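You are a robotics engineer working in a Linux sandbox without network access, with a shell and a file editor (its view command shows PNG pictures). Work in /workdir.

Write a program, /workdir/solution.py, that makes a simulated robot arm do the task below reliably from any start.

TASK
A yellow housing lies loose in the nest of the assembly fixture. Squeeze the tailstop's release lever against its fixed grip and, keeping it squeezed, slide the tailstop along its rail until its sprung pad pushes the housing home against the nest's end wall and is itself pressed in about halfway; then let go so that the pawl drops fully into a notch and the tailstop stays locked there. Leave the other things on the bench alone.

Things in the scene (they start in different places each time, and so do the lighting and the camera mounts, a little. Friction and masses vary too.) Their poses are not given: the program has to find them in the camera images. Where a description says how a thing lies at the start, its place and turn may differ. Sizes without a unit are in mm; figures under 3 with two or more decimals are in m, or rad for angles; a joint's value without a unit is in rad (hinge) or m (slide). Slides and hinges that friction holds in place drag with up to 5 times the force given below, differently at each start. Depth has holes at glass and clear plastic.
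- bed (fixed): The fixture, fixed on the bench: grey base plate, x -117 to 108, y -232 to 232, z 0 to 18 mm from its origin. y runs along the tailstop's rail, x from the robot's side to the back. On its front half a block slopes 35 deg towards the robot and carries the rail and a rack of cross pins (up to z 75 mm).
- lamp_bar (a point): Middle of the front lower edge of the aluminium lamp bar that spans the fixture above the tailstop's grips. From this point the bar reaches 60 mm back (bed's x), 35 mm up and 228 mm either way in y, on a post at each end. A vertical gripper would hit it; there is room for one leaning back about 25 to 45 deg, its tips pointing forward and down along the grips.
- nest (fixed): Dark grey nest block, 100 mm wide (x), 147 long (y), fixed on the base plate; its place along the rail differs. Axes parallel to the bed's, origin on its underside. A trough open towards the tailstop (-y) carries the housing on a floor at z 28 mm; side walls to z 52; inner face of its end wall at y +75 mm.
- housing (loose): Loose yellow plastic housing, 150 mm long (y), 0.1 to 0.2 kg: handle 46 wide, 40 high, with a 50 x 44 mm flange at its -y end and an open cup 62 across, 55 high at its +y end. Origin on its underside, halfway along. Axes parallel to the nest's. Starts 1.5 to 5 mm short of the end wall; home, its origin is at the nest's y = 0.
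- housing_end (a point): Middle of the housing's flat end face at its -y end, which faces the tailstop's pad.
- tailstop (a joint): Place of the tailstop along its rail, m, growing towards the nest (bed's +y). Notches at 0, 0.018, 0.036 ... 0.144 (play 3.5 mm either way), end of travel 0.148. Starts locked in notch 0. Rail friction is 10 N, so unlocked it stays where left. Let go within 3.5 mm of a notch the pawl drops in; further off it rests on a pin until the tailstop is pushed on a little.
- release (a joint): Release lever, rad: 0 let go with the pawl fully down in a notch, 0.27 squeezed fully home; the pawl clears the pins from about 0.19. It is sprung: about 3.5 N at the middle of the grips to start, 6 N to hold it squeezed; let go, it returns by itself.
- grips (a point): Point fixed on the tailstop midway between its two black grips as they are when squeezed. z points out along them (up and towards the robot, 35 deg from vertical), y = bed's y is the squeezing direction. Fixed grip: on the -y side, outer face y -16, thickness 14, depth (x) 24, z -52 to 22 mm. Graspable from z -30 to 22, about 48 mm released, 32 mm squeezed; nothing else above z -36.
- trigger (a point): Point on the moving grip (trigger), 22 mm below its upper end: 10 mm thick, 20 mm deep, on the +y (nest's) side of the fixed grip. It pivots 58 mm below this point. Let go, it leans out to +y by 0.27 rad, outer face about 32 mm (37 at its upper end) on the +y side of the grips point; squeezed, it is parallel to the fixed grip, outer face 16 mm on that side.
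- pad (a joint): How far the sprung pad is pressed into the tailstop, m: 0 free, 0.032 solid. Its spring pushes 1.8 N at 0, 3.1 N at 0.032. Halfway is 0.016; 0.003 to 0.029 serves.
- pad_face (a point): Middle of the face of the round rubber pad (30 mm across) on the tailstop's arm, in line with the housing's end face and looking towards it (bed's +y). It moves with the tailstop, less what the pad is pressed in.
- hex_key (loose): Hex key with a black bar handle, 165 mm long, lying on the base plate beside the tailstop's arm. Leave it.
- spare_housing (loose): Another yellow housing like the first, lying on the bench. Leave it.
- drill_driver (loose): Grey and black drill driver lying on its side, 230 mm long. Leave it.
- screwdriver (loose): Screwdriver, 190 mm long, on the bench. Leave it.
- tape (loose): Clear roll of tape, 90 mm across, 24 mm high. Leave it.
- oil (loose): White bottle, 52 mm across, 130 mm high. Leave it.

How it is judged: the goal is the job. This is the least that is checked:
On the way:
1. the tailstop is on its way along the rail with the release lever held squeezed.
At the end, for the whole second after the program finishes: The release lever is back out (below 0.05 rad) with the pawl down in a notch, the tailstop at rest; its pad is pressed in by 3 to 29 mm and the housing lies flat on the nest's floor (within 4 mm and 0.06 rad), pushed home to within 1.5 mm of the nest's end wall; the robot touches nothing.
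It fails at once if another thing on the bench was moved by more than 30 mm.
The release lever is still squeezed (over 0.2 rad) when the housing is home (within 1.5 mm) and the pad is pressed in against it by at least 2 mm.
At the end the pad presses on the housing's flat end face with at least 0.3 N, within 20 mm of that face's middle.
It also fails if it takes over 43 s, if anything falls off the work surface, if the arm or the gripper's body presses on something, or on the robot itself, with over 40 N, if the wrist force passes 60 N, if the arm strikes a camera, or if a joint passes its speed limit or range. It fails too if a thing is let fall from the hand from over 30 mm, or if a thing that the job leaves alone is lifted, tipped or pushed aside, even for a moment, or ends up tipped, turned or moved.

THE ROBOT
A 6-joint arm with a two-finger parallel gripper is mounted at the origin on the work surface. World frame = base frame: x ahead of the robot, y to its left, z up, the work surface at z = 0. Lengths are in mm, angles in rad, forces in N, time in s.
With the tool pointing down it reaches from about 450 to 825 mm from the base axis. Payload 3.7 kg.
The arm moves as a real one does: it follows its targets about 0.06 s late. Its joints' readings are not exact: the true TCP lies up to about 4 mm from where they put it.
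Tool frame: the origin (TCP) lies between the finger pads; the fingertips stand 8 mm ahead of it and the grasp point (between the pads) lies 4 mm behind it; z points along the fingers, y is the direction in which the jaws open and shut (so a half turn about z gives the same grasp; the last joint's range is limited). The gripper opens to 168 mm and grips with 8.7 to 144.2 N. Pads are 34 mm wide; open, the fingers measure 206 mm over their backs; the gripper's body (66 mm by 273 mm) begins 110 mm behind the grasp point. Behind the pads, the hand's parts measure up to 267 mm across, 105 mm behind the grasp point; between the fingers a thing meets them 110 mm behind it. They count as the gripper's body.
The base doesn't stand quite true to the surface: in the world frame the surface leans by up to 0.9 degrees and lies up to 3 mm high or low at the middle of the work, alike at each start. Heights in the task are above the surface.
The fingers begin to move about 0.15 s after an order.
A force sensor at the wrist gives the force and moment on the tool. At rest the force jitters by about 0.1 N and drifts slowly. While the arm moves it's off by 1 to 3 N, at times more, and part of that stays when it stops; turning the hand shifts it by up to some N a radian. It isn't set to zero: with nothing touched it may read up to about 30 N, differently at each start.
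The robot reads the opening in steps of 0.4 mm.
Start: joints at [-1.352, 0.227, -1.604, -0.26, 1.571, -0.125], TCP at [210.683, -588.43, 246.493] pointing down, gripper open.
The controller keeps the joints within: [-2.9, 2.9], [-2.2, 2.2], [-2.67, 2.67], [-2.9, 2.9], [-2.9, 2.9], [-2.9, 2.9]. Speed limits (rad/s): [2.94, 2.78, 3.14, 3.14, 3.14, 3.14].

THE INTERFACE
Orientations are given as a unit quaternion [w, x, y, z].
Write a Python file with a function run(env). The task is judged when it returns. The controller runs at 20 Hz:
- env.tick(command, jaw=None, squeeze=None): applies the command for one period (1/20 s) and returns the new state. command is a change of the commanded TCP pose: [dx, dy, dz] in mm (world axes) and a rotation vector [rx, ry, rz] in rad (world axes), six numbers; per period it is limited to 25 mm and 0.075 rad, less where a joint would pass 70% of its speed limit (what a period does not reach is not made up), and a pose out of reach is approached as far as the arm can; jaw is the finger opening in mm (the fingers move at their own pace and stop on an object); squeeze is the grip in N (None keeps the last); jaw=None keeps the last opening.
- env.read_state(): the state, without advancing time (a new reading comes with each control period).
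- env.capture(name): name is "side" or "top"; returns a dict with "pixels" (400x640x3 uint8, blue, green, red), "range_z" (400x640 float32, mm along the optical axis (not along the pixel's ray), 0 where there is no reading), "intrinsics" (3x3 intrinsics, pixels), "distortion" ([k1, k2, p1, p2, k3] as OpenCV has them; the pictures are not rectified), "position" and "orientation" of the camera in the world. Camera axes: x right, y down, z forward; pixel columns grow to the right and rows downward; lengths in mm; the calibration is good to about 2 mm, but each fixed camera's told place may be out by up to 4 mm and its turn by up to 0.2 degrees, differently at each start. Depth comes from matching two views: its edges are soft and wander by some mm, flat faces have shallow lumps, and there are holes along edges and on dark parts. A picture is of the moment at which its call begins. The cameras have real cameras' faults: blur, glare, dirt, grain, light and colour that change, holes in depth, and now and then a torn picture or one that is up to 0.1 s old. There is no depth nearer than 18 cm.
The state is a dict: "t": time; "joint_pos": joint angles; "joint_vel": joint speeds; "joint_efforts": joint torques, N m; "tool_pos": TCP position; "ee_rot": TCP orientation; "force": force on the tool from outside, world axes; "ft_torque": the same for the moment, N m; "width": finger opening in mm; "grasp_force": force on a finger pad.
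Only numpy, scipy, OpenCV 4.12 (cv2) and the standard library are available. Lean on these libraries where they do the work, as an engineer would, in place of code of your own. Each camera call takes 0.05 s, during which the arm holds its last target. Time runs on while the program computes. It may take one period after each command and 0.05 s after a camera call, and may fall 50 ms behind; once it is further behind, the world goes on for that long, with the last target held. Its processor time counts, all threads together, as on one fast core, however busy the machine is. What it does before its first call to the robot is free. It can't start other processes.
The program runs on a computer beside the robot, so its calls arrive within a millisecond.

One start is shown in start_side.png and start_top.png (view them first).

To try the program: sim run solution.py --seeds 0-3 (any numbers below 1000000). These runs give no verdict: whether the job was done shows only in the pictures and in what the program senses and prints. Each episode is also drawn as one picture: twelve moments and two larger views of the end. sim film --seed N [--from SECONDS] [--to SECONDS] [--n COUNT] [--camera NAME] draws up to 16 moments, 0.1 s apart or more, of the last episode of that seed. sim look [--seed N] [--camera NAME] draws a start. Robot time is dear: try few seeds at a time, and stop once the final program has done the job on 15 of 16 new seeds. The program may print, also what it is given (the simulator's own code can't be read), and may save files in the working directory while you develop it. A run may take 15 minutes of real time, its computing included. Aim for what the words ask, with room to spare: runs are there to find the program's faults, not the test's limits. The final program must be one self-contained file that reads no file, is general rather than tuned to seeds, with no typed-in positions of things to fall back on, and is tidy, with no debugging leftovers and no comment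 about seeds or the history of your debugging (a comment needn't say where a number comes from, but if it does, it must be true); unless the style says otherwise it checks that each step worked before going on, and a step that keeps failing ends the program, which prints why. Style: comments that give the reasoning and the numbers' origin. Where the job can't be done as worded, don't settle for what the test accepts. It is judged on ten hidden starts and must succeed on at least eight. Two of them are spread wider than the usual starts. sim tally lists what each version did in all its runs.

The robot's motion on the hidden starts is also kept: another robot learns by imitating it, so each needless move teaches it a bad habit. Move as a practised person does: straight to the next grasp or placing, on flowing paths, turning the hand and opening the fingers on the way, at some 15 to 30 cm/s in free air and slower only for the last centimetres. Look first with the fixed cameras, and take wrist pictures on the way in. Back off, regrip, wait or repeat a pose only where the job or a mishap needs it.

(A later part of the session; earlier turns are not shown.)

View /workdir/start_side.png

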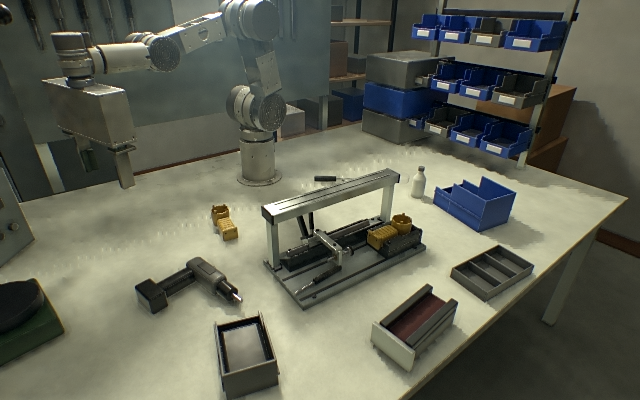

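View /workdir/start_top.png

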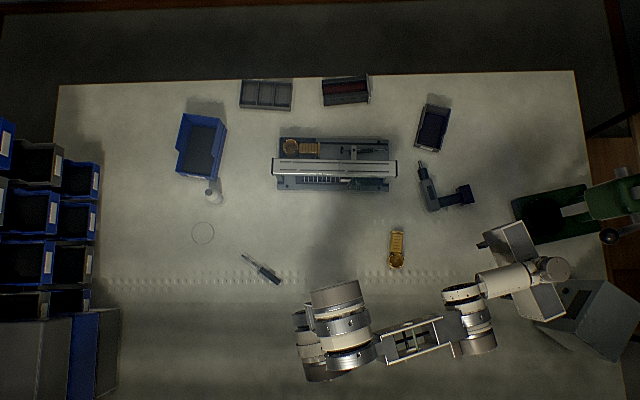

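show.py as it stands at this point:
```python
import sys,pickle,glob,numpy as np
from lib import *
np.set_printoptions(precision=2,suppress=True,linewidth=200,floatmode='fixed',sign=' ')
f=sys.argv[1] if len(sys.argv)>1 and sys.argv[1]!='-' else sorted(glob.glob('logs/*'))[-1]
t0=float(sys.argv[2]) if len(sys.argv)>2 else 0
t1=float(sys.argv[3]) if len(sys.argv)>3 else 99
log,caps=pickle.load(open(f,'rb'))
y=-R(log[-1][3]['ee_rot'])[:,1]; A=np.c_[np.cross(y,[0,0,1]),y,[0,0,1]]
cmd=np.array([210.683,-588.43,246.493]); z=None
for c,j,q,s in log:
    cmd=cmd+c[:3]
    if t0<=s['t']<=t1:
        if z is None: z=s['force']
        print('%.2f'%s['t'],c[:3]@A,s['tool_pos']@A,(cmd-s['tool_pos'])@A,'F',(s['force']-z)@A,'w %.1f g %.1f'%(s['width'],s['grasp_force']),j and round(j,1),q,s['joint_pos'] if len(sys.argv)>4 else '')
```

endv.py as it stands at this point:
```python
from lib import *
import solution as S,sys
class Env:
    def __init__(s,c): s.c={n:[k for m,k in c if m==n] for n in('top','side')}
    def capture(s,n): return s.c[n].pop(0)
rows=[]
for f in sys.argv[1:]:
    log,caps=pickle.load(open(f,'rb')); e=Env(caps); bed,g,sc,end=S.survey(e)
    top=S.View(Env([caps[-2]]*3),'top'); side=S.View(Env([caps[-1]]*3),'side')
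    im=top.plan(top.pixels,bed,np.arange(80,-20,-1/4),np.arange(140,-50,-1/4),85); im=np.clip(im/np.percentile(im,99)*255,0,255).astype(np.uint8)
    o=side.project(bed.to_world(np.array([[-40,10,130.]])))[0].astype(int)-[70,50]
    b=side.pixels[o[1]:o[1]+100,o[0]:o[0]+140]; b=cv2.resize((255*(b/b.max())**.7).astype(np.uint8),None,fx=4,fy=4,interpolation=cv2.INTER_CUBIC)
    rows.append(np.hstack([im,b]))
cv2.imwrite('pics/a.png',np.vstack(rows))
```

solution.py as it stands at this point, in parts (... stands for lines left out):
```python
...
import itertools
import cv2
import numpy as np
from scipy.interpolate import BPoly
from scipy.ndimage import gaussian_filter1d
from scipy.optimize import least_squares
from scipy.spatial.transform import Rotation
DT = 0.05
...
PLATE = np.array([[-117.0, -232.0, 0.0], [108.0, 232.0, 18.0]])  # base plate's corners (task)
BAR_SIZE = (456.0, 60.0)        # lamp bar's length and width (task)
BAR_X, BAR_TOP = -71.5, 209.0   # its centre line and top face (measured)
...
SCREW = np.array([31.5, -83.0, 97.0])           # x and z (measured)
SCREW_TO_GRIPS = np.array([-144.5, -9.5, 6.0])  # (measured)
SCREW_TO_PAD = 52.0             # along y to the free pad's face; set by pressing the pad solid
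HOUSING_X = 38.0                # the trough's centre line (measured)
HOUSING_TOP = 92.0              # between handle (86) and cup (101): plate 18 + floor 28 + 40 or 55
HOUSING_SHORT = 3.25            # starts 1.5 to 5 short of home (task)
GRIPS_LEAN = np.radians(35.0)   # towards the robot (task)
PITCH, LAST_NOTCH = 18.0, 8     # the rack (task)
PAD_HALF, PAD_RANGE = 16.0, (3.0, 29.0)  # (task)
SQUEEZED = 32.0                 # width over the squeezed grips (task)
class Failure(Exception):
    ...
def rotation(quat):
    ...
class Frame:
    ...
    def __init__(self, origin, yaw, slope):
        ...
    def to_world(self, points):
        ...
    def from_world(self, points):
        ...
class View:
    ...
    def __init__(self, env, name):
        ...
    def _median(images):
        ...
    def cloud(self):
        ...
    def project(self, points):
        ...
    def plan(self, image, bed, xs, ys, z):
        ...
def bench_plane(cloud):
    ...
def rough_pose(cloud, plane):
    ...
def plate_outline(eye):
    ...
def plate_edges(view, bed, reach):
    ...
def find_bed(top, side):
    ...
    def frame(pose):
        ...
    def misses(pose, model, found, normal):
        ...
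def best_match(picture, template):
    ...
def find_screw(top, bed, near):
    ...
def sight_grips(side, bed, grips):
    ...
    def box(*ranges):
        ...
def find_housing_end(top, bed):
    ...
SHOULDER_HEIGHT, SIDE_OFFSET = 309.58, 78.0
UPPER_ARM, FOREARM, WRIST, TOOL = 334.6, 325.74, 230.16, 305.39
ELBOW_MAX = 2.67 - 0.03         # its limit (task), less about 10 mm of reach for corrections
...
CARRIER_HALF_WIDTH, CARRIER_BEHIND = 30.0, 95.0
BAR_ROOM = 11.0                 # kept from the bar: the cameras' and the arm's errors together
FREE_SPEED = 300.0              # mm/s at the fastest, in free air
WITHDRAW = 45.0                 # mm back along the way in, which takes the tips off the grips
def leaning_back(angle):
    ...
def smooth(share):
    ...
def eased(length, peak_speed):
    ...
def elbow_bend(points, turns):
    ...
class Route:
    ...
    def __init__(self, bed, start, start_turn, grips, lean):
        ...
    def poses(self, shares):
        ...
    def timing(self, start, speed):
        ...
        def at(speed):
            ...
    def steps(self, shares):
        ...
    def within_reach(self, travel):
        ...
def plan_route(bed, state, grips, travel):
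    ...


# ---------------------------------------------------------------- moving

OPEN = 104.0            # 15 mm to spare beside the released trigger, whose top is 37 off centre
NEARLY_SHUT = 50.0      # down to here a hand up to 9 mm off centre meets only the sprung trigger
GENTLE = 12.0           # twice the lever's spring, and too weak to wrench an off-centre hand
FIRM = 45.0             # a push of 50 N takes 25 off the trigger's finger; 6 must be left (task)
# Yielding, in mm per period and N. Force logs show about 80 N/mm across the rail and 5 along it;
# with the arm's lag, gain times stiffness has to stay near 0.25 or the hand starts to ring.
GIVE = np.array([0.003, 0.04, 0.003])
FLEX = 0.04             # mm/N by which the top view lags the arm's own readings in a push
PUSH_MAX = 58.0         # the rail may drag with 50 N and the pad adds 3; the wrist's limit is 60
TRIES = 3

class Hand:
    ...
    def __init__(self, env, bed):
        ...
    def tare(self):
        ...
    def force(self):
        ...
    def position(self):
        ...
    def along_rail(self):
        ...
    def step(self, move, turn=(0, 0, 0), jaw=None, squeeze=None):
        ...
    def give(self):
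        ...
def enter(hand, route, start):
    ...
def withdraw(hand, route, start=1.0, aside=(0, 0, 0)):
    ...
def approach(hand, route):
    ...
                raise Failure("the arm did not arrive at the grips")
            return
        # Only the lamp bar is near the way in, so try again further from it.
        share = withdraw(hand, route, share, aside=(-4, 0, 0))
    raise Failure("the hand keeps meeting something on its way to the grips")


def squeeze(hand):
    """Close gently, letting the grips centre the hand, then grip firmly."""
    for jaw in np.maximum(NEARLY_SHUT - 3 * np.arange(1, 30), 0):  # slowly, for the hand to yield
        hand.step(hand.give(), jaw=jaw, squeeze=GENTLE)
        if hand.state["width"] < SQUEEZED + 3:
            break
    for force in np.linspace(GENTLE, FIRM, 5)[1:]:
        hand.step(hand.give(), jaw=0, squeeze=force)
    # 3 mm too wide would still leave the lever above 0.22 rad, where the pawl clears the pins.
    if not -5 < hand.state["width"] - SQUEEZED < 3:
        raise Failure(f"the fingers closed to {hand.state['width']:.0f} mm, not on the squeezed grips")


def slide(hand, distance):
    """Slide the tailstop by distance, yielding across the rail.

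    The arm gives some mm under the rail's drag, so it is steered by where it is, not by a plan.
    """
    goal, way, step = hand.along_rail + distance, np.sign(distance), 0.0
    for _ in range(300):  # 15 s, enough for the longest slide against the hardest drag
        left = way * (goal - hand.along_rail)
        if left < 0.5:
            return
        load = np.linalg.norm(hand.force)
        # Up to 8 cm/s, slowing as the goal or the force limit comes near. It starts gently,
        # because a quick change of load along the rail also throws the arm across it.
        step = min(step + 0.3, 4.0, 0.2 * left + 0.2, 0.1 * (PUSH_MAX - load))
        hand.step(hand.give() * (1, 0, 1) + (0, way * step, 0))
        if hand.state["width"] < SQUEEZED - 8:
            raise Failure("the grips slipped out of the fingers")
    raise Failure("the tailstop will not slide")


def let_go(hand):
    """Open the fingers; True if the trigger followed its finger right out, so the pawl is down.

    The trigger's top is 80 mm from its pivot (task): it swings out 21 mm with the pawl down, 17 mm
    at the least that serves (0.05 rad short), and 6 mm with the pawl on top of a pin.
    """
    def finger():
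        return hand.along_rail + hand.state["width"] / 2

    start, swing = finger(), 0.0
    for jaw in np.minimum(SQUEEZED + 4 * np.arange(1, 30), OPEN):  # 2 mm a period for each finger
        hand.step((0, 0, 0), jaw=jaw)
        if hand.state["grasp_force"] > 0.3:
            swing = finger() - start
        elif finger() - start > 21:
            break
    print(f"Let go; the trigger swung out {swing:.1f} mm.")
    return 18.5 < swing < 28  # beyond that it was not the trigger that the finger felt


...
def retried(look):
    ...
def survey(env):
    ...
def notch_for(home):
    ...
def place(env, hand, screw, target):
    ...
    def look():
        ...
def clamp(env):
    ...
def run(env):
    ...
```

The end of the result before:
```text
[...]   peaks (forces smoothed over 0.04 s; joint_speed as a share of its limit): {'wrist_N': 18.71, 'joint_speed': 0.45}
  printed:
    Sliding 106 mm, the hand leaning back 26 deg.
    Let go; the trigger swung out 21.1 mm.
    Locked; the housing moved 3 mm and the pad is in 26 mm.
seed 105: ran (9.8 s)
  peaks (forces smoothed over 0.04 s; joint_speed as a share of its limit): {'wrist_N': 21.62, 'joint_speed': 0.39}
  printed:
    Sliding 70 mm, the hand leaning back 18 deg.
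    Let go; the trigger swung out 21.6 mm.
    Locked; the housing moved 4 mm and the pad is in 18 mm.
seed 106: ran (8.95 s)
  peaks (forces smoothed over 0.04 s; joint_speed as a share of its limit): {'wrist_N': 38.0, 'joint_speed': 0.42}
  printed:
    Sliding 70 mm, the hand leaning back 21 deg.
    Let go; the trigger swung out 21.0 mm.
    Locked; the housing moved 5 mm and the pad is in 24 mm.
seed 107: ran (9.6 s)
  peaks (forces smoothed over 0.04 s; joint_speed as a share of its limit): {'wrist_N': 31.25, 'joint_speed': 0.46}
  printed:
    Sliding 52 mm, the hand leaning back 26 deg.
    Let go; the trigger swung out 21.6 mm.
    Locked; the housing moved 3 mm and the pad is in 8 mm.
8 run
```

```bash
cd /workdir; cat solution.py wrap.py > dev.py; sim run dev.py --seeds 106 >/dev/null;  python3 show.py - 3.7 6.4; sim run dev.py --seeds 100 >/dev/null; python3 show.py - 4.9 7.3 | cut -c1-30,78-
```

```text
3.70 [ 0.00  0.00  0.00] [ 477.81 -208.64   96.28] [-0.48 -0.65 -0.76] F [ 0.00  0.00  0.00] w 72.0 g 2.2 47.0 12.0 
3.75 [-0.00 -0.00  0.01] [ 477.87 -208.59   96.33] [-0.54 -0.69 -0.81] F [ 0.10  0.59  0.94] w 64.2 g 2.2 44.0 12.0 
3.80 [-0.00 -0.00  0.01] [ 477.87 -208.63   96.36] [-0.55 -0.65 -0.83] F [ 0.18  0.13  1.12] w 56.4 g 2.3 41.0 12.0 
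3.85 [-0.00 -0.00  0.01] [ 477.87 -208.65   96.37] [-0.55 -0.64 -0.83] F [ 0.17  0.28  1.16] w 50.6 g 2.3 38.0 12.0 
3.90 [-0.00 -0.00  0.01] [ 477.87 -208.65   96.37] [-0.55 -0.63 -0.81] F [ 0.17  0.34  1.14] w 46.3 g 2.3 35.0 12.0 
3.95 [-0.00 -0.00  0.01] [ 477.87 -208.66   96.37] [-0.56 -0.62 -0.81] F [ 0.14  0.32  1.25] w 43.2 g 2.4 32.0 12.0 
4.00 [-0.00 -0.00  0.01] [ 477.94 -208.52   96.39] [-0.64 -0.76 -0.82] F [-1.50  2.08  1.63] w 40.1 g 3.2 29.0 12.0 
4.05 [-0.01 -0.00  0.01] [ 478.08 -208.04   96.35] [-0.79 -1.25 -0.77] F [-6.31  6.90  4.54] w 37.0 g 6.0 26.0 12.0 
4.10 [-0.02  0.15  0.02] [ 478.09 -207.59   96.25] [-0.81 -1.54 -0.65] F [-5.06  7.73  6.35] w 33.8 g 6.0 23.0 12.0 
4.15 [-0.02  0.18  0.02] [ 478.08 -207.53   96.25] [-0.82 -1.43 -0.63] F [ 3.20  0.47 -0.38] w 31.5 g 20.4 0 20.25 
4.20 [ 0.00 -0.00  0.00] [ 478.07 -207.58   96.27] [-0.81 -1.37 -0.64] F [ 8.28 -2.35 -5.71] w 31.5 g 28.5 0 28.5 
4.25 [ 0.01  0.00 -0.00] [ 478.05 -207.64   96.27] [-0.79 -1.32 -0.65] F [12.62 -4.28 -8.09] w 31.5 g 36.8 0 36.75 
4.30 [ 0.02  0.00 -0.01] [ 478.04 -207.69   96.28] [-0.75 -1.26 -0.66] F [ 15.85  -6.90 -10.68] w 31.1 g 45.0 0 45.0 
4.50 [ 0.03  0.30 -0.02] [ 478.03 -207.69   96.28] [-0.72 -0.96 -0.68] F [ 16.13  -6.90 -11.32] w 31.1 g 45.0 None None 
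4.55 [ 0.03  0.60 -0.02] [ 478.04 -207.69   96.29] [-0.69 -0.36 -0.71] F [ 16.30  -6.90 -14.09] w 31.1 g 45.0 None None 
4.60 [ 0.03  0.90 -0.03] [ 478.04 -207.66   96.31] [-0.66  0.50 -0.75] F [ 20.57 -10.75 -20.49] w 31.1 g 45.1 None None 
4.65 [ 0.04  1.20 -0.05] [ 478.01 -207.44   96.33] [-0.59  1.49 -0.82] F [ 30.12 -16.93 -31.25] w 31.5 g 45.1 None None 
4.70 [ 0.07  1.50 -0.08] [ 478.02 -206.63   96.32] [-0.53  2.17 -0.89] F [ 27.73 -17.43 -29.95] w 31.5 g 45.1 None None 
4.75 [ 0.07  1.80 -0.08] [ 478.03 -205.37   96.31] [-0.48  2.72 -0.96] F [ 26.09 -17.30 -27.65] w 31.5 g 45.1 None None 
4.80 [ 0.06  2.10 -0.07] [ 478.04 -203.81   96.29] [-0.42  3.26 -1.01] F [ 23.54 -17.03 -25.48] w 31.5 g 45.2 None None 
4.85 [ 0.05  2.40 -0.06] [ 478.05 -201.95   96.28] [-0.38  3.79 -1.06] F [ 22.00 -16.96 -22.07] w 31.5 g 45.2 None None 
4.90 [ 0.05  2.70 -0.06] [ 478.06 -199.79   96.26] [-0.34  4.34 -1.10] F [ 19.81 -15.83 -19.70] w 31.5 g 45.2 None None 
4.95 [ 0.04  3.00 -0.05] [ 478.06 -197.36   96.24] [-0.31  4.91 -1.13] F [ 17.55 -17.14 -16.39] w 31.5 g 45.2 None None 
5.00 [ 0.03  3.30 -0.04] [ 478.07 -194.63   96.22] [-0.28  5.48 -1.15] F [ 14.88 -16.78 -12.91] w 31.5 g 45.3 None None 
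5.05 [ 0.03  3.60 -0.03] [ 478.08 -191.61   96.20] [-0.26  6.06 -1.16] F [ 13.06 -17.49 -10.24] w 31.5 g 45.3 None None 
5.10 [ 0.02  3.90 -0.02] [ 478.08 -188.25   96.19] [-0.24  6.60 -1.17] F [ 12.34 -17.43  -9.57] w 31.5 g 45.3 None None 
5.15 [ 0.02  4.00 -0.02] [ 478.08 -184.52   96.18] [-0.23  6.87 -1.18] F [ 11.14 -17.03  -8.47] w 31.5 g 45.3 None None 
5.20 [ 0.01  4.00 -0.02] [ 478.08 -180.57   96.17] [-0.21  6.91 -1.19] F [ 10.17 -16.38  -7.89] w 31.5 g 45.4 None None 
5.25 [ 0.01  4.00 -0.02] [ 478.08 -176.54   96.17] [-0.21  6.89 -1.20] F [  8.43 -16.34  -6.98] w 31.5 g 45.4 None None 
5.30 [ 0.01  4.00 -0.01] [ 478.08 -172.54   96.15] [-0.20  6.88 -1.20] F [  7.90 -16.18  -5.96] w 31.5 g 45.4 None None 
5.35 [ 0.00  4.00 -0.01] [ 478.08 -168.56   96.15] [-0.19  6.90 -1.20] F [  8.22 -16.18  -6.67] w 31.5 g 45.4 None None 
5.40 [ 0.00  4.00 -0.01] [ 478.08 -164.59   96.14] [-0.18  6.94 -1.20] F [  7.11 -16.79  -6.11] w 31.5 g 45.4 None None 
5.45 [ 0.00  4.00 -0.01] [ 478.07 -160.64   96.14] [-0.18  6.98 -1.22] F [  7.45 -16.38  -8.68] w 31.5 g 45.4 None None 
5.50 [ 0.00  4.00 -0.02] [ 478.06 -156.70   96.15] [-0.16  7.04 -1.24] F [ 10.19 -18.35 -11.85] w 31.5 g 45.4 None None 
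5.55 [ 0.01  4.00 -0.03] [ 478.06 -152.72   96.15] [-0.15  7.06 -1.27] F [ 11.34 -17.55 -13.99] w 31.5 g 45.4 None None 
5.60 [ 0.01  3.91 -0.03] [ 478.05 -148.71   96.15] [-0.13  6.96 -1.30] F [ 12.49 -18.20 -14.90] w 31.5 g 45.4 None None 
5.65 [ 0.02  3.19 -0.03] [ 478.05 -144.81   96.13] [-0.11  6.26 -1.32] F [ 11.10 -17.92 -12.90] w 31.5 g 45.4 None None 
5.70 [ 0.01  2.41 -0.03] [ 478.05 -141.43   96.12] [-0.10  5.28 -1.33] F [  8.65 -18.13 -10.67] w 31.5 g 45.4 None None 
5.75 [ 0.01  1.74 -0.02] [ 478.05 -138.82   96.10] [-0.09  4.41 -1.34] F [  6.56 -17.87  -8.05] w 31.5 g 45.5 None None 
5.80 [ 0.00  1.21 -0.01] [ 478.05 -136.98   96.09] [-0.09  3.79 -1.34] F [  6.18 -18.08  -6.77] w 31.5 g 45.5 None None 
5.85 [ 0.00  0.85 -0.01] [ 478.05 -135.76   96.09] [-0.08  3.41 -1.34] F [  5.87 -18.55  -7.96] w 31.5 g 45.5 None None 
5.90 [ 0.00  0.61 -0.01] [ 478.05 -134.96   96.09] [-0.08  3.22 -1.35] F [  6.70 -18.89  -8.66] w 31.5 g 45.5 None None 
5.95 [ 0.00  0.45 -0.01] [ 478.05 -134.43   96.09] [-0.08  3.14 -1.36] F [  7.67 -19.34  -9.57] w 31.5 g 45.5 None None 
6.00 [ 0.01  0.35 -0.01] [ 478.05 -134.07   96.09] [-0.07  3.13 -1.37] F [  7.90 -19.08  -9.66] w 31.5 g 45.5 None None 
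6.20 [ 0.00  0.00  0.00] [ 478.05 -133.74   96.09] [-0.07  2.80 -1.37] F [  7.51 -19.13  -9.16] w 31.5 g 45.5 36.0 None 
6.25 [ 0.00  0.00  0.00] [ 478.05 -133.74   96.09] [-0.08  2.80 -1.37] F [  7.54 -19.14  -9.05] w 31.5 g 45.5 40.0 None 
6.30 [ 0.00  0.00  0.00] [ 478.05 -133.74   96.09] [-0.08  2.80 -1.37] F [  7.58 -19.14  -9.03] w 31.5 g 45.5 44.0 None 
6.35 [ 0.00  0.00  0.00] [ 478.24 -132.59   96.02] [-0.27  1.65 -1.30] F [ 0.90 -2.42 -2.79] w 34.2 g 3.6 48.0 None 
6.40 [ 0.00  0.00  0.00] [ 478.28 -131.58   95.84] [-0.31  0.64 -1.12] F [ 4.84 -0.43 -5.48] w 37.7 g 1.8 52.0 None 
4.90 [ 0.20 -0.00 -0.44] [ 44300  0.00  0.00] w 94.5 g 0.0 50.0 12.0 
4.95 [ 0.12 -0.00 -0.27] [ 44385  4.32  3.21] w 87.1 g 2.1 50.0 12.0 
5.00 [ 0.06 -0.00 -0.14] [ 44307  4.92  3.27] w 79.4 g 2.2 50.0 12.0 
5.05 [ 0.02 -0.00 -0.05] [ 44304  4.56  3.23] w 72.0 g 2.2 50.0 12.0 
5.10 [ 0.00 -0.00 -0.01] [ 44410  4.59  3.06] w 64.2 g 2.3 50.0 12.0 
5.15 [-0.00  0.00  0.01] [ 44497  4.74  3.54] w 56.4 g 2.3 47.0 12.0 
5.20 [-0.00  0.00  0.01] [ 44480  4.48  3.56] w 52.1 g 2.4 44.0 12.0 
5.25 [-0.00  0.00  0.01] [ 44496  4.56  3.54] w 51.0 g 2.4 41.0 12.0 
5.30 [-0.00  0.00  0.01] [ 44406  4.70  3.73] w 48.6 g 2.5 38.0 12.0 
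5.35 [-0.00  0.00  0.01] [ 44333 10.89 -1.34] w 45.9 g 5.1 35.0 12.0 
5.40 [ 0.00  0.17 -0.00] [ 44364 12.10 -5.69] w 42.8 g 6.0 32.0 12.0 
5.45 [ 0.02  0.22 -0.01] [ 44381 12.16 -5.62] w 40.1 g 6.0 29.0 12.0 
5.50 [ 0.02  0.22 -0.01] [ 44309 12.37 -5.92] w 37.0 g 6.1 26.0 12.0 
5.55 [ 0.02  0.23 -0.01] [ 44313 17.00 -7.54] w 33.8 g 8.5 23.0 12.0 
5.60 [ 0.02  0.41 -0.01] [ 443.38   9.55 -10.43] w 31.1 g 20.6 0 20.25 
5.65 [ 0.03  0.11 -0.02] [ 44363 12.54 -5.42] w 31.1 g 28.5 0 28.5 
5.70 [ 0.02  0.23 -0.01] [ 443.56  10.16   0.91] w 31.1 g 36.7 0 36.75 
5.75 [ 0.00  0.14 -0.00] [ 44321  8.43  2.88] w 30.7 g 45.0 0 45.0 
5.95 [ 0.00  0.30  0.00] [ 44369  7.92  0.70] w 30.7 g 45.0 None None 
6.00 [ 0.00  0.60 -0.00] [ 44329  6.65 -0.00] w 30.7 g 45.0 None None 
6.05 [ 0.00  0.90 -0.00] [ 44360  3.63  1.69] w 30.7 g 45.1 None None 
6.10 [-0.00  1.20 -0.00] [ 44361 -0.57  7.49] w 30.7 g 45.1 None None 
6.15 [-0.02  1.50  0.01] [ 443.72  -7.33  17.64] w 31.1 g 45.2 None None 
6.20 [-0.05  1.80  0.04] [ 443.33 -13.12  22.11] w 31.1 g 45.4 None None 
6.25 [-0.07  2.10  0.06] [ 443.36 -12.97  16.90] w 31.1 g 45.5 None None 
6.30 [-0.05  2.40  0.04] [ 443.34 -12.55  11.33] w 31.1 g 45.5 None None 
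6.35 [-0.03  2.70  0.02] [ 443.30 -12.73   8.73] w 31.1 g 45.5 None None 
6.40 [-0.03  3.00  0.01] [ 443.77 -12.84   7.15] w 31.1 g 45.5 None None 
6.45 [-0.02  3.30  0.01] [ 443.11 -12.64   6.59] w 31.1 g 45.5 None None 
6.50 [-0.02  3.60  0.01] [ 443.33 -12.67   7.29] w 31.1 g 45.5 None None 
6.55 [-0.02  3.90  0.01] [ 443.06 -13.41   6.60] w 31.1 g 45.5 None None 
6.60 [-0.02  4.00  0.00] [ 443.98 -13.36   5.88] w 31.1 g 45.5 None None 
6.65 [-0.02  4.00  0.00] [ 443.66 -12.48   5.25] w 31.1 g 45.5 None None 
6.70 [-0.01  4.00  0.00] [ 443.67 -12.01   4.51] w 31.1 g 45.5 None None 
6.75 [-0.01  4.00 -0.00] [ 443.28 -12.14   3.68] w 31.1 g 45.5 None None 
6.80 [-0.01  4.00 -0.00] [ 443.61 -12.54   3.88] w 31.1 g 45.5 None None 
6.85 [-0.01  4.00 -0.00] [ 443.81 -11.81   4.80] w 31.1 g 45.5 None None 
6.90 [-0.01  4.00 -0.00] [ 443.99 -11.89   3.98] w 31.1 g 45.5 None None 
6.95 [-0.02  4.00 -0.00] [ 443.35 -12.44   4.43] w 31.1 g 45.5 None None 
7.00 [-0.01  4.00 -0.00] [ 443.50 -11.88   4.47] w 31.1 g 45.5 None None 
7.05 [-0.01  4.00 -0.00] [ 443.33 -13.04   3.08] w 31.1 g 45.5 None None 
7.10 [-0.01  4.00 -0.01] [ 443.21 -12.69   2.52] w 31.1 g 45.5 None None 
7.15 [-0.01  4.00 -0.01] [ 443.52 -12.84   4.14] w 31.1 g 45.5 None None 
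7.20 [-0.01  4.00 -0.00] [ 443.03 -12.58   3.47] w 31.1 g 45.5 None None 
7.25 [-0.01  4.00 -0.01] [ 443.13 -13.91   4.77] w 31.1 g 45.5 None None 
7.30 [-0.01  3.54  0.00] [ 443.09 -15.01   7.48] w 31.1 g 45.5 None None
```

```bash
cd /workdir; python3 - <<'E'
s=open('move.py').read()
def rep(a,b):
    global s
    assert a in s,a
    s=s.replace(a,b)
rep('''FIRM = 45.0             # a push of 50 N takes 25 off the trigger's finger; 6 must be left (task)
''','''HOLD = 20.0             # the least grip for sliding: see slide()
''')
rep('''centre the hand, then grip firmly."""''','''centre the hand, then grip for the slide."""''')
rep('''    for force in np.linspace(GENTLE, FIRM, 5)[1:]:
        hand.step(hand.give(), jaw=0, squeeze=force)
''','''    for _ in range(3):
        hand.step(hand.give(), jaw=0, squeeze=HOLD)
''')
rep('''not by a plan.
    """
    goal, way, step = hand.along_rail + distance, np.sign(distance), 0.0
''','''not by a plan.
    A push takes half its size off the finger on the trigger, so the grip grows with it. It is kept
    no firmer than that, so that the pads slip a hair rather than hold a large force across the rail.
    """
    goal, way, step, grip = hand.along_rail + distance, np.sign(distance), 0.0, HOLD
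''')
rep('''        step = min(step + 0.3,''','''        step = min(step + 0.2,''')
rep('''        hand.step(hand.give() * (1, 0, 1) + (0, way * step, 0))
''','''        grip = max(grip, GENTLE + 0.6 * abs(hand.force[1]))
        hand.step(hand.give() * (1, 0, 1) + (0, way * step, 0), squeeze=grip)
''')
open('move.py','w').write(s)
E
cat see.py plan.py move.py > solution.py; cat solution.py wrap.py > dev.py; sim run dev.py --seeds 106 | grep -v drawn;  python3 show.py - 3.7 6.4 | cut -c1-25,74-; sim run dev.py --seeds 16-18 | grep -v drawn
```

```text
seed 106: ran (9.2 s)
  peaks (forces smoothed over 0.04 s; joint_speed as a share of its limit): {'wrist_N': 34.88, 'joint_speed': 0.42}
  printed:
    Sliding 70 mm, the hand leaning back 21 deg.
    Let go; the trigger swung out 21.5 mm.
    Locked; the housing moved 5 mm and the pad is in 24 mm.
    logs/r1799221900_14663.pkl t 7.8
1 run
3.70 [ 0.00  0.00  0.00] [ 0.00  0.00  0.00] w 72.0 g 2.2 47.0 12.0 
3.75 [-0.00 -0.00  0.01] [ 0.10  0.60  0.94] w 64.2 g 2.2 44.0 12.0 
3.80 [-0.00 -0.00  0.01] [ 0.18  0.13  1.12] w 56.4 g 2.3 41.0 12.0 
3.85 [-0.00 -0.00  0.01] [ 0.17  0.28  1.16] w 50.6 g 2.3 38.0 12.0 
3.90 [-0.00 -0.00  0.01] [ 0.17  0.34  1.14] w 46.3 g 2.3 35.0 12.0 
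3.95 [-0.00 -0.00  0.01] [ 0.14  0.32  1.25] w 43.2 g 2.4 32.0 12.0 
4.00 [-0.00 -0.00  0.01] [-1.50  2.08  1.63] w 40.1 g 3.2 29.0 12.0 
4.05 [-0.01 -0.00  0.01] [-6.31  6.90  4.54] w 37.0 g 6.0 26.0 12.0 
4.10 [-0.02  0.15  0.02] [-5.06  7.73  6.35] w 33.8 g 6.0 23.0 12.0 
4.15 [-0.02  0.18  0.02] [ 3.10  0.54 -0.30] w 31.5 g 20.1 0 20.0 
4.20 [ 0.00 -0.00  0.00] [ 4.72  0.33 -3.68] w 31.5 g 20.0 0 20.0 
4.25 [ 0.00  0.00  0.00] [ 4.78  0.45 -3.85] w 31.5 g 20.0 0 20.0 
4.45 [-0.00  0.20 -0.00] [ 4.68  0.45 -3.93] w 31.5 g 20.0 None 20.0 
4.50 [-0.00  0.40 -0.00] [ 5.48 -0.46 -4.17] w 31.5 g 20.0 None 20.0 
4.55 [-0.00  0.60 -0.00] [ 12.08  -3.77 -10.12] w 31.5 g 19.9 None 20.0 
4.60 [ 0.02  0.80 -0.01] [ 18.11  -9.16 -16.42] w 31.9 g 20.0 None 20.0 
4.65 [ 0.04  1.00 -0.03] [ 26.48 -16.32 -24.78] w 31.9 g 20.0 None 20.0 
4.70 [ 0.06  1.20 -0.06] [ 27.20 -17.29 -27.30] w 31.9 g 20.0 None 20.0 
4.75 [ 0.06  1.40 -0.07] [ 26.03 -17.20 -26.03] w 31.9 g 20.2 None 20.172700829396966 
4.80 [ 0.06  1.60 -0.06] [ 24.11 -16.85 -24.65] w 31.9 g 20.2 None 20.172700829396966 
4.85 [ 0.05  1.80 -0.06] [ 22.94 -16.78 -21.97] w 31.9 g 20.2 None 20.172700829396966 
4.90 [ 0.05  2.00 -0.05] [ 21.24 -15.79 -20.32] w 31.9 g 20.2 None 20.172700829396966 
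4.95 [ 0.05  2.20 -0.05] [ 19.48 -16.93 -17.88] w 31.9 g 20.3 None 20.172700829396966 
5.00 [ 0.04  2.40 -0.04] [ 17.37 -16.62 -15.32] w 31.9 g 20.3 None 20.172700829396966 
5.05 [ 0.03  2.60 -0.03] [ 15.85 -17.22 -13.16] w 31.9 g 20.3 None 20.172700829396966 
5.10 [ 0.03  2.80 -0.03] [ 14.61 -17.13 -11.67] w 31.9 g 20.3 None 20.172700829396966 
5.15 [ 0.02  3.00 -0.02] [ 13.40 -16.93 -10.45] w 31.9 g 20.3 None 20.172700829396966 
5.20 [ 0.02  3.20 -0.02] [ 12.75 -16.53 -10.14] w 31.9 g 20.3 None 20.172700829396966 
5.25 [ 0.02  3.40 -0.02] [ 11.42 -16.56  -9.59] w 31.9 g 20.3 None 20.172700829396966 
5.30 [ 0.01  3.60 -0.02] [ 11.07 -16.44  -8.72] w 31.9 g 20.3 None 20.172700829396966 
5.35 [ 0.01  3.80 -0.02] [ 11.33 -16.43  -9.33] w 31.9 g 20.3 None 20.172700829396966 
5.40 [ 0.01  4.00 -0.02] [  9.99 -17.01  -8.40] w 31.9 g 20.3 None 20.172700829396966 
5.45 [ 0.01  4.00 -0.02] [  8.62 -17.03  -8.41] w 31.9 g 20.3 None 20.172700829396966 
5.50 [ 0.01  4.00 -0.02] [  7.20 -16.09  -7.47] w 31.9 g 20.3 None 20.172700829396966 
5.55 [ 0.00  4.00 -0.01] [  8.28 -16.46  -8.48] w 31.9 g 20.2 None 20.172700829396966 
5.60 [ 0.00  4.00 -0.02] [  8.66 -17.45  -8.59] w 31.9 g 20.2 None 20.172700829396966 
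5.65 [ 0.01  4.00 -0.02] [ 12.10 -18.23 -12.54] w 31.9 g 20.4 None 20.22833914387558 
5.70 [ 0.02  3.90 -0.03] [ 13.14 -18.79 -15.05] w 31.9 g 20.9 None 20.70651462409269 
5.75 [ 0.02  3.66 -0.04] [ 12.48 -18.43 -14.12] w 31.9 g 21.3 None 21.046365715653515 
5.80 [ 0.02  2.87 -0.03] [ 10.78 -18.08 -10.94] w 31.9 g 21.3 None 21.046365715653515 
5.85 [ 0.01  2.14 -0.02] [  7.73 -17.99  -9.76] w 31.9 g 21.3 None 21.046365715653515 
5.90 [ 0.01  1.52 -0.02] [  6.35 -18.26  -8.09] w 31.9 g 21.3 None 21.046365715653515 
5.95 [ 0.00  1.07 -0.01] [  6.52 -18.98  -8.26] w 31.9 g 21.3 None 21.046365715653515 
6.00 [ 0.00  0.76 -0.01] [  7.32 -18.69  -8.86] w 31.9 g 21.4 None 21.14114746528115 
6.05 [ 0.00  0.55 -0.01] [  7.68 -19.18  -9.71] w 31.9 g 21.4 None 21.14114746528115 
6.10 [ 0.01  0.41 -0.01] [  8.33 -19.09 -10.07] w 31.9 g 21.5 None 21.268718563013287 
6.15 [ 0.01  0.32 -0.01] [  8.63 -19.45  -9.94] w 31.9 g 21.5 None 21.268718563013287 
6.35 [ 0.00  0.00  0.00] [  8.09 -19.11  -9.47] w 31.9 g 21.5 36.0 None 
6.40 [ 0.00  0.00  0.00] [  8.10 -19.02  -9.38] w 31.9 g 21.5 40.0 None 
seed 16: ran (9.15 s)
  peaks (forces smoothed over 0.04 s; joint_speed as a share of its limit): {'wrist_N': 35.3, 'joint_speed': 0.51}
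  printed:
    Sliding 53 mm, the hand leaning back 30 deg.
    Let go; the trigger swung out 20.3 mm.
    Locked; the housing moved 2 mm and the pad is in 12 mm.
    logs/r1799221920_15496.pkl t 7.75
seed 17: ran (9.25 s)
  peaks (forces smoothed over 0.04 s; joint_speed as a share of its limit): {'wrist_N': 18.8, 'joint_speed': 0.48}
  printed:
    Sliding 70 mm, the hand leaning back 25 deg.
    Let go; the trigger swung out 20.2 mm.
    Locked; the housing moved 5 mm and the pad is in 9 mm.
    logs/r1799221921_15495.pkl t 7.85
seed 18: ran (9.65 s)
  peaks (forces smoothed over 0.04 s; joint_speed as a share of its limit): {'wrist_N': 25.76, 'joint_speed': 0.32}
  printed:
    Sliding 90 mm, the hand leaning back 9 deg.
    Let go; the trigger swung out 21.6 mm.
    Locked; the housing moved 5 mm and the pad is in 18 mm.
    logs/r1799221921_15494.pkl t 8.25
3 run
```

```bash
cd /workdir; cat > m.py <<'E'
import numpy as np
def sim(fr,coup,kl,ky,lead,dist=100):
    cy=[0]*3; cl=[0]*3; y=0; step=0; Fy=Fl=0; v=0; pk=0
    for t in range(400):
        left=dist-y
        if left<.5: break
        load=np.hypot(Fy,Fl)
        step=min(step+.2,4,.2*left+.2,(v+lead*(58-load)) if lead else .1*(58-load))
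        cy.append(cy[-1]+step); cl.append(cl[-1]+.003*(Fl-np.clip(Fl,-2,2)))
        c=(cy[-2]+cy[-3])/2; l=(cl[-2]+cl[-3])/2
        y2=max(y,c-(fr+3*(left<16))/ky); v=y2-y; y=y2; Fy=ky*(c-y); Fl=coup*Fy-kl*l; pk=max(pk,np.hypot(Fy,Fl))
    return round(pk),round(t*.05,1)
for coup,kl,ky in((2.4,35,7),(1,80,5),(.2,80,4.5)):
  for lead in (0,.015,.01):
    print(coup,lead,[sim(f,coup,kl,ky,lead) for f in (12,20,30,40,50)])
E
python3 m.py
```

```text
2.4 0 [(30, 2.0), (49, 2.1), (125391359955135751166722336125041444588823449929166727435368501045868442444819049152600080384, 20.0), (23512620030594577787436301609527125041102220530541701997367291658463166219898330360084003817521152, 20.0), (23512620030594577787436301609527125041102220530541701997367291658463166219898330360084003817521152, 20.0)]
2.4 0.015 [(30, 2.1), (48, 2.4), (52, 2.9), (52, 3.6), (54, 5.4)]
2.4 0.01 [(30, 2.2), (42, 2.7), (43, 3.2), (47, 4.2), (54, 6.4)]
1 0 [(17, 2.0), (26, 2.1), (38, 2.4), (50, 3.5), (60, 7.6)]
1 0.015 [(17, 2.1), (25, 2.2), (33, 2.6), (43, 3.2), (53, 4.7)]
1 0.01 [(16, 2.2), (23, 2.5), (33, 3.1), (43, 4.0), (53, 6.0)]
0.2 0 [(15, 2.0), (23, 2.1), (33, 2.4), (43, 3.4), (53, 7.3)]
0.2 0.015 [(15, 2.1), (23, 2.2), (33, 2.6), (43, 3.2), (53, 4.8)]
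0.2 0.01 [(15, 2.2), (23, 2.6), (33, 3.1), (43, 4.0), (53, 6.2)]
```

```bash
cd /workdir; python3 - <<'E'
s=open('move.py').read()
a=s.index('def slide'); b=s.index('def let_go')
s=s[:a]+'''def slide(hand, distance):
    """Slide the tailstop by distance, yielding across the rail.

    The arm gives some mm under the rail's drag, so it is steered by where it is, not by a plan.
    """
    goal, way = hand.along_rail + distance, np.sign(distance)
    step, moved, grip = 0.0, 0.0, HOLD
    for _ in range(300):  # 15 s, ample for the longest slide against the hardest drag
        left = way * (goal - hand.along_rail)
        if left < 0.5:
            return
        # What the order gains on the hand turns into force, across the rail too, at up to about
        # 20 N/mm and two periods late. So it may gain the less, the nearer the force limit is.
        lead = 0.012 * (PUSH_MAX - np.linalg.norm(hand.force))
        step = min(step + 0.2, moved + lead, 4.0, 0.2 * left + 0.2)  # eases to 8 cm/s and back
        # A push takes half its size off the finger on the trigger, so the grip grows with it. Kept
        # no firmer, the pads can slip a hair rather than hold a large force across the rail.
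        grip = max(grip, GENTLE + 0.6 * abs(hand.force[1]))
        before = hand.position[1]
        hand.step(hand.give() * (1, 0, 1) + (0, way * step, 0), squeeze=grip)
        moved = way * (hand.position[1] - before)
        if not is_squeezed(hand):
            raise Failure("the lever did not stay squeezed on the way")
    raise Failure("the tailstop will not slide")


'''+s[b:]
def rep(a,b):
    global s
    assert a in s,a
    s=s.replace(a,b)
rep('''def squeeze(hand):''','''def is_squeezed(hand):
    """3 mm too wide still leaves the lever above 0.22 rad; 5 too narrow means a grip was missed."""
    return -5 < hand.state["width"] - SQUEEZED < 3


def squeeze(hand):''')
rep('''    # 3 mm too wide would still leave the lever above 0.22 rad, where the pawl clears the pins.
    if not -5 < hand.state["width"] - SQUEEZED < 3:
        raise Failure(f"the fingers closed to {hand.state['width']:.0f} mm, not on the squeezed grips")''','''    if not is_squeezed(hand):
        raise Failure(f"the fingers closed to {hand.state['width']:.0f} mm, not on both grips")''')
rep("# the least grip for sliding: see slide()","# grip for sliding: 14 N stay on the trigger in the usual push of 12 N")
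open('move.py','w').write(s)
E
cat see.py plan.py move.py > solution.py; sim run solution.py --seeds 200-203 | grep -v drawn | grep -v printed
```

```text
seed 200: ran (10.4 s)
  peaks (forces smoothed over 0.04 s; joint_speed as a share of its limit): {'wrist_N': 19.46, 'joint_speed': 0.45}
    Sliding 88 mm, the hand leaning back 22 deg.
    Let go; the trigger swung out 19.8 mm.
    Locked; the housing moved 4 mm and the pad is in 18 mm.
seed 201: ran (10.45 s)
  peaks (forces smoothed over 0.04 s; joint_speed as a share of its limit): {'wrist_N': 18.01, 'joint_speed': 0.49}
    Sliding 88 mm, the hand leaning back 30 deg.
    Let go; the trigger swung out 19.9 mm.
    Locked; the housing moved 2 mm and the pad is in 21 mm.
seed 202: ran (10.5 s)
  peaks (forces smoothed over 0.04 s; joint_speed as a share of its limit): {'wrist_N': 17.06, 'joint_speed': 0.44}
    Sliding 89 mm, the hand leaning back 30 deg.
    Let go; the trigger swung out 20.6 mm.
    Locked; the housing moved 2 mm and the pad is in 22 mm.
seed 203: ran (9.65 s)
  peaks (forces smoothed over 0.04 s; joint_speed as a share of its limit): {'wrist_N': 16.73, 'joint_speed': 0.54}
    Sliding 104 mm, the hand leaning back 30 deg.
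    Let go; the trigger swung out 20.0 mm.
    Locked; the housing moved 2 mm and the pad is in 19 mm.
4 run
```

```bash
cd /workdir; sim run solution.py --seeds 204-215 | grep -v printed | sed 's/(forces.*limit)//'; sim tally | tail -8
```

```text
seed 204: ran (11.05 s)
  peaks : {'wrist_N': 17.11, 'joint_speed': 0.4}
    Sliding 70 mm, the hand leaning back 22 deg.
    Let go; the trigger swung out 21.4 mm.
    Locked; the housing moved 2 mm and the pad is in 20 mm.
seed 205: ran (9.65 s)
  peaks : {'wrist_N': 16.67, 'joint_speed': 0.51}
    Sliding 68 mm, the hand leaning back 30 deg.
    Let go; the trigger swung out 20.3 mm.
    Locked; the housing moved 2 mm and the pad is in 22 mm.
seed 206: ran (10.6 s)
  peaks : {'wrist_N': 16.31, 'joint_speed': 0.5}
    Sliding 72 mm, the hand leaning back 30 deg.
    Let go; the trigger swung out 20.3 mm.
    Locked; the housing moved 2 mm and the pad is in 25 mm.
seed 207: ran (9.6 s)
  peaks : {'wrist_N': 24.17, 'joint_speed': 0.39}
    Sliding 90 mm, the hand leaning back 20 deg.
    Let go; the trigger swung out 21.2 mm.
    Locked; the housing moved 2 mm and the pad is in 22 mm.
seed 208: ran (11.1 s)
  peaks : {'wrist_N': 17.48, 'joint_speed': 0.48}
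    Sliding 88 mm, the hand leaning back 29 deg.
    Let go; the trigger swung out 19.7 mm.
    Locked; the housing moved 5 mm and the pad is in 8 mm.
seed 209: ran (11.2 s)
  peaks : {'wrist_N': 17.84, 'joint_speed': 0.45}
    Sliding 102 mm, the hand leaning back 26 deg.
    Let go; the trigger swung out 21.6 mm.
    Locked; the housing moved 4 mm and the pad is in 24 mm.
seed 210: ran (10.75 s)
  peaks : {'wrist_N': 39.17, 'joint_speed': 0.39}
    Sliding 90 mm, the hand leaning back 19 deg.
    Let go; the trigger swung out 19.8 mm.
    Locked; the housing moved 3 mm and the pad is in 18 mm.
seed 211: ran (9.85 s)
  peaks : {'wrist_N': 29.58, 'joint_speed': 0.47}
    Sliding 106 mm, the hand leaning back 30 deg.
    Let go; the trigger swung out 20.2 mm.
    Locked; the housing moved 4 mm and the pad is in 10 mm.
seed 212: ran (9.5 s)
  peaks : {'wrist_N': 31.93, 'joint_speed': 0.33}
    Sliding 72 mm, the hand leaning back 14 deg.
    Let go; the trigger swung out 20.8 mm.
    Locked; the housing moved 3 mm and the pad is in 22 mm.
seed 213: ran (11.2 s)
  peaks : {'wrist_N': 15.22, 'joint_speed': 0.34}
    Sliding 108 mm, the hand leaning back 15 deg.
    Let go; the trigger swung out 22.0 mm.
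    Locked; the housing moved 5 mm and the pad is in 20 mm.
seed 214: ran (10.0 s)
  peaks : {'wrist_N': 27.24, 'joint_speed': 0.43}
    Sliding 108 mm, the hand leaning back 30 deg.
    Let go; the trigger swung out 20.4 mm.
    Locked; the housing moved 3 mm and the pad is in 22 mm.
seed 215: ran (9.0 s)
  peaks : {'wrist_N': 31.43, 'joint_speed': 0.47}
    Sliding 54 mm, the hand leaning back 30 deg.
    Let go; the trigger swung out 20.9 mm.
    Locked; the housing moved 4 mm and the pad is in 9 mm.
seed 204 drawn, picture: /workdir/pics/film_70_204.png
seed 205 drawn, picture: /workdir/pics/film_70_205.png
seed 206 drawn, picture: /workdir/pics/film_70_206.png
seed 207 drawn, picture: /workdir/pics/film_70_207.png
seed 208 drawn, picture: /workdir/pics/film_70_208.png
seed 209 drawn, picture: /workdir/pics/film_70_209.png
seed 210 drawn, picture: /workdir/pics/film_70_210.png
seed 211 drawn, picture: /workdir/pics/film_70_211.png
seed 212 drawn, picture: /workdir/pics/film_70_212.png
seed 213 drawn, picture: /workdir/pics/film_70_213.png
seed 214 drawn, picture: /workdir/pics/film_70_214.png
seed 215 drawn, picture: /workdir/pics/film_70_215.png
12 run
version 9, e.py: 3 runs, on seeds 14-15,20; peak wrist force 40 N, highest fall 0 mm, largest shift of a thing to be left alone 0 mm
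version 10, e.py: 1 runs, on seeds 15; peak wrist force 57 N, highest fall 0 mm, largest shift of a thing to be left alone 0 mm
version 11, e.py: 1 runs, on seeds 15; peak wrist force 19 N, highest fall 0 mm, largest shift of a thing to be left alone 0 mm
version 12, e.py: 1 runs, on seeds 15; peak wrist force 41 N, highest fall 0 mm, largest shift of a thing to be left alone 0 mm
version 13, solution.py: 8 runs, on seeds 100-107; peak wrist force 38 N, highest fall 0 mm, largest shift of a thing to be left alone 0 mm
version 14, dev.py: 2 runs, on seeds 100,106; peak wrist force 38 N, highest fall 0 mm, largest shift of a thing to be left alone 0 mm
version 15, dev.py: 4 runs, on seeds 16-18,106; peak wrist force 35 N, highest fall 0 mm, largest shift of a thing to be left alone 0 mm
version 16, solution.py as it stands: 16 runs, on seeds 200-215; peak wrist force 39 N, highest fall 0 mm, largest shift of a thing to be left alone 0 mm
```

```bash
cd /workdir; python3 - <<'E'
import cv2,numpy as np
t=[]
for s in range(200,216):
    im=cv2.imread(f'pics/film_{69 if s<204 else 70}_{s}.png') 
    if im is None:
        import glob; im=cv2.imread(sorted(glob.glob(f'pics/film_*_{s}.png'))[-1])
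    c=cv2.resize(im[800:1030,780:1090],None,fx=1.6,fy=1.6,interpolation=cv2.INTER_CUBIC); cv2.putText(c,str(s),(5,20),0,.7,(0,255,0),2); t.append(c)
cv2.imwrite('pics/a.png',np.vstack([np.hstack(t[i:i+4]) for i in range(0,16,4)]))
E
python3 -m py_compile solution.py; grep -n "print\|open(" solution.py
```

View /workdir/pics/a.png

```text
519:    print(f"Let go; the trigger swung out {swing:.1f} mm.")
576:    print(f"Sliding {target - screw:.0f} mm, the hand leaning back {np.degrees(route.lean):.0f} deg.")
592:            print(f"Locked; the housing moved {home - end:.0f} mm and the pad is in {pressed:.0f} mm.")
601:        print(f"Stopped: {failure}.")
[ WARN:0@0.011] global loadsave.cpp:275 findDecoder imread_('pics/film_69_200.png'): can't open/read file: check file path/integrity
[ WARN:0@0.058] global loadsave.cpp:275 findDecoder imread_('pics/film_69_201.png'): can't open/read file: check file path/integrity
[ WARN:0@0.104] global loadsave.cpp:275 findDecoder imread_('pics/film_69_202.png'): can't open/read file: check file path/integrity
[ WARN:0@0.147] global loadsave.cpp:275 findDecoder imread_('pics/film_69_203.png'): can't open/read file: check file path/integrity
```

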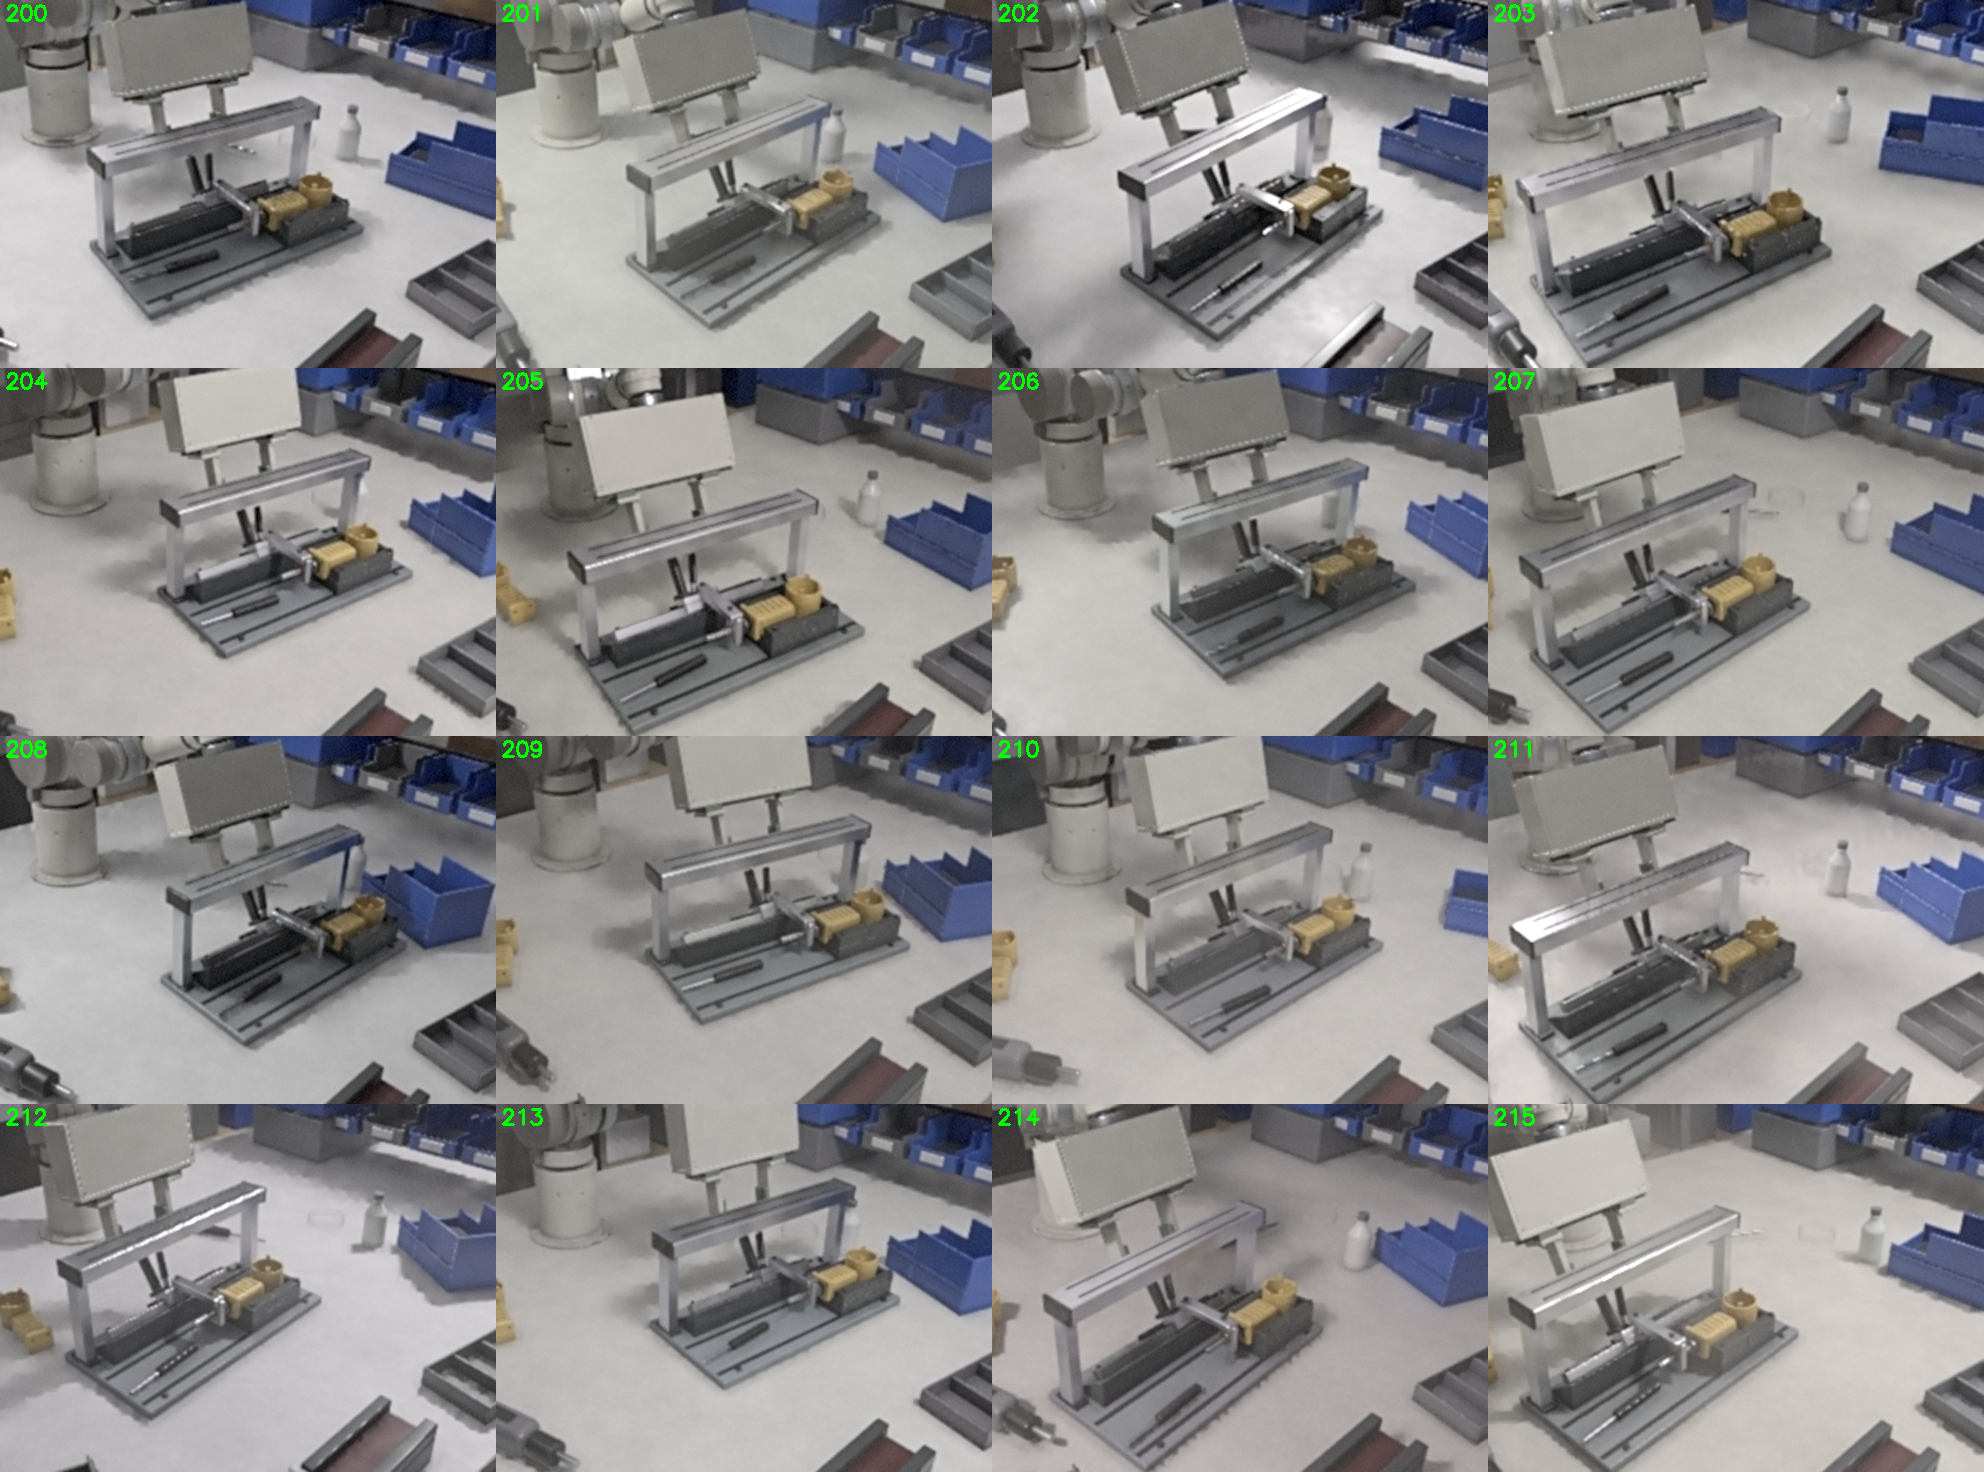

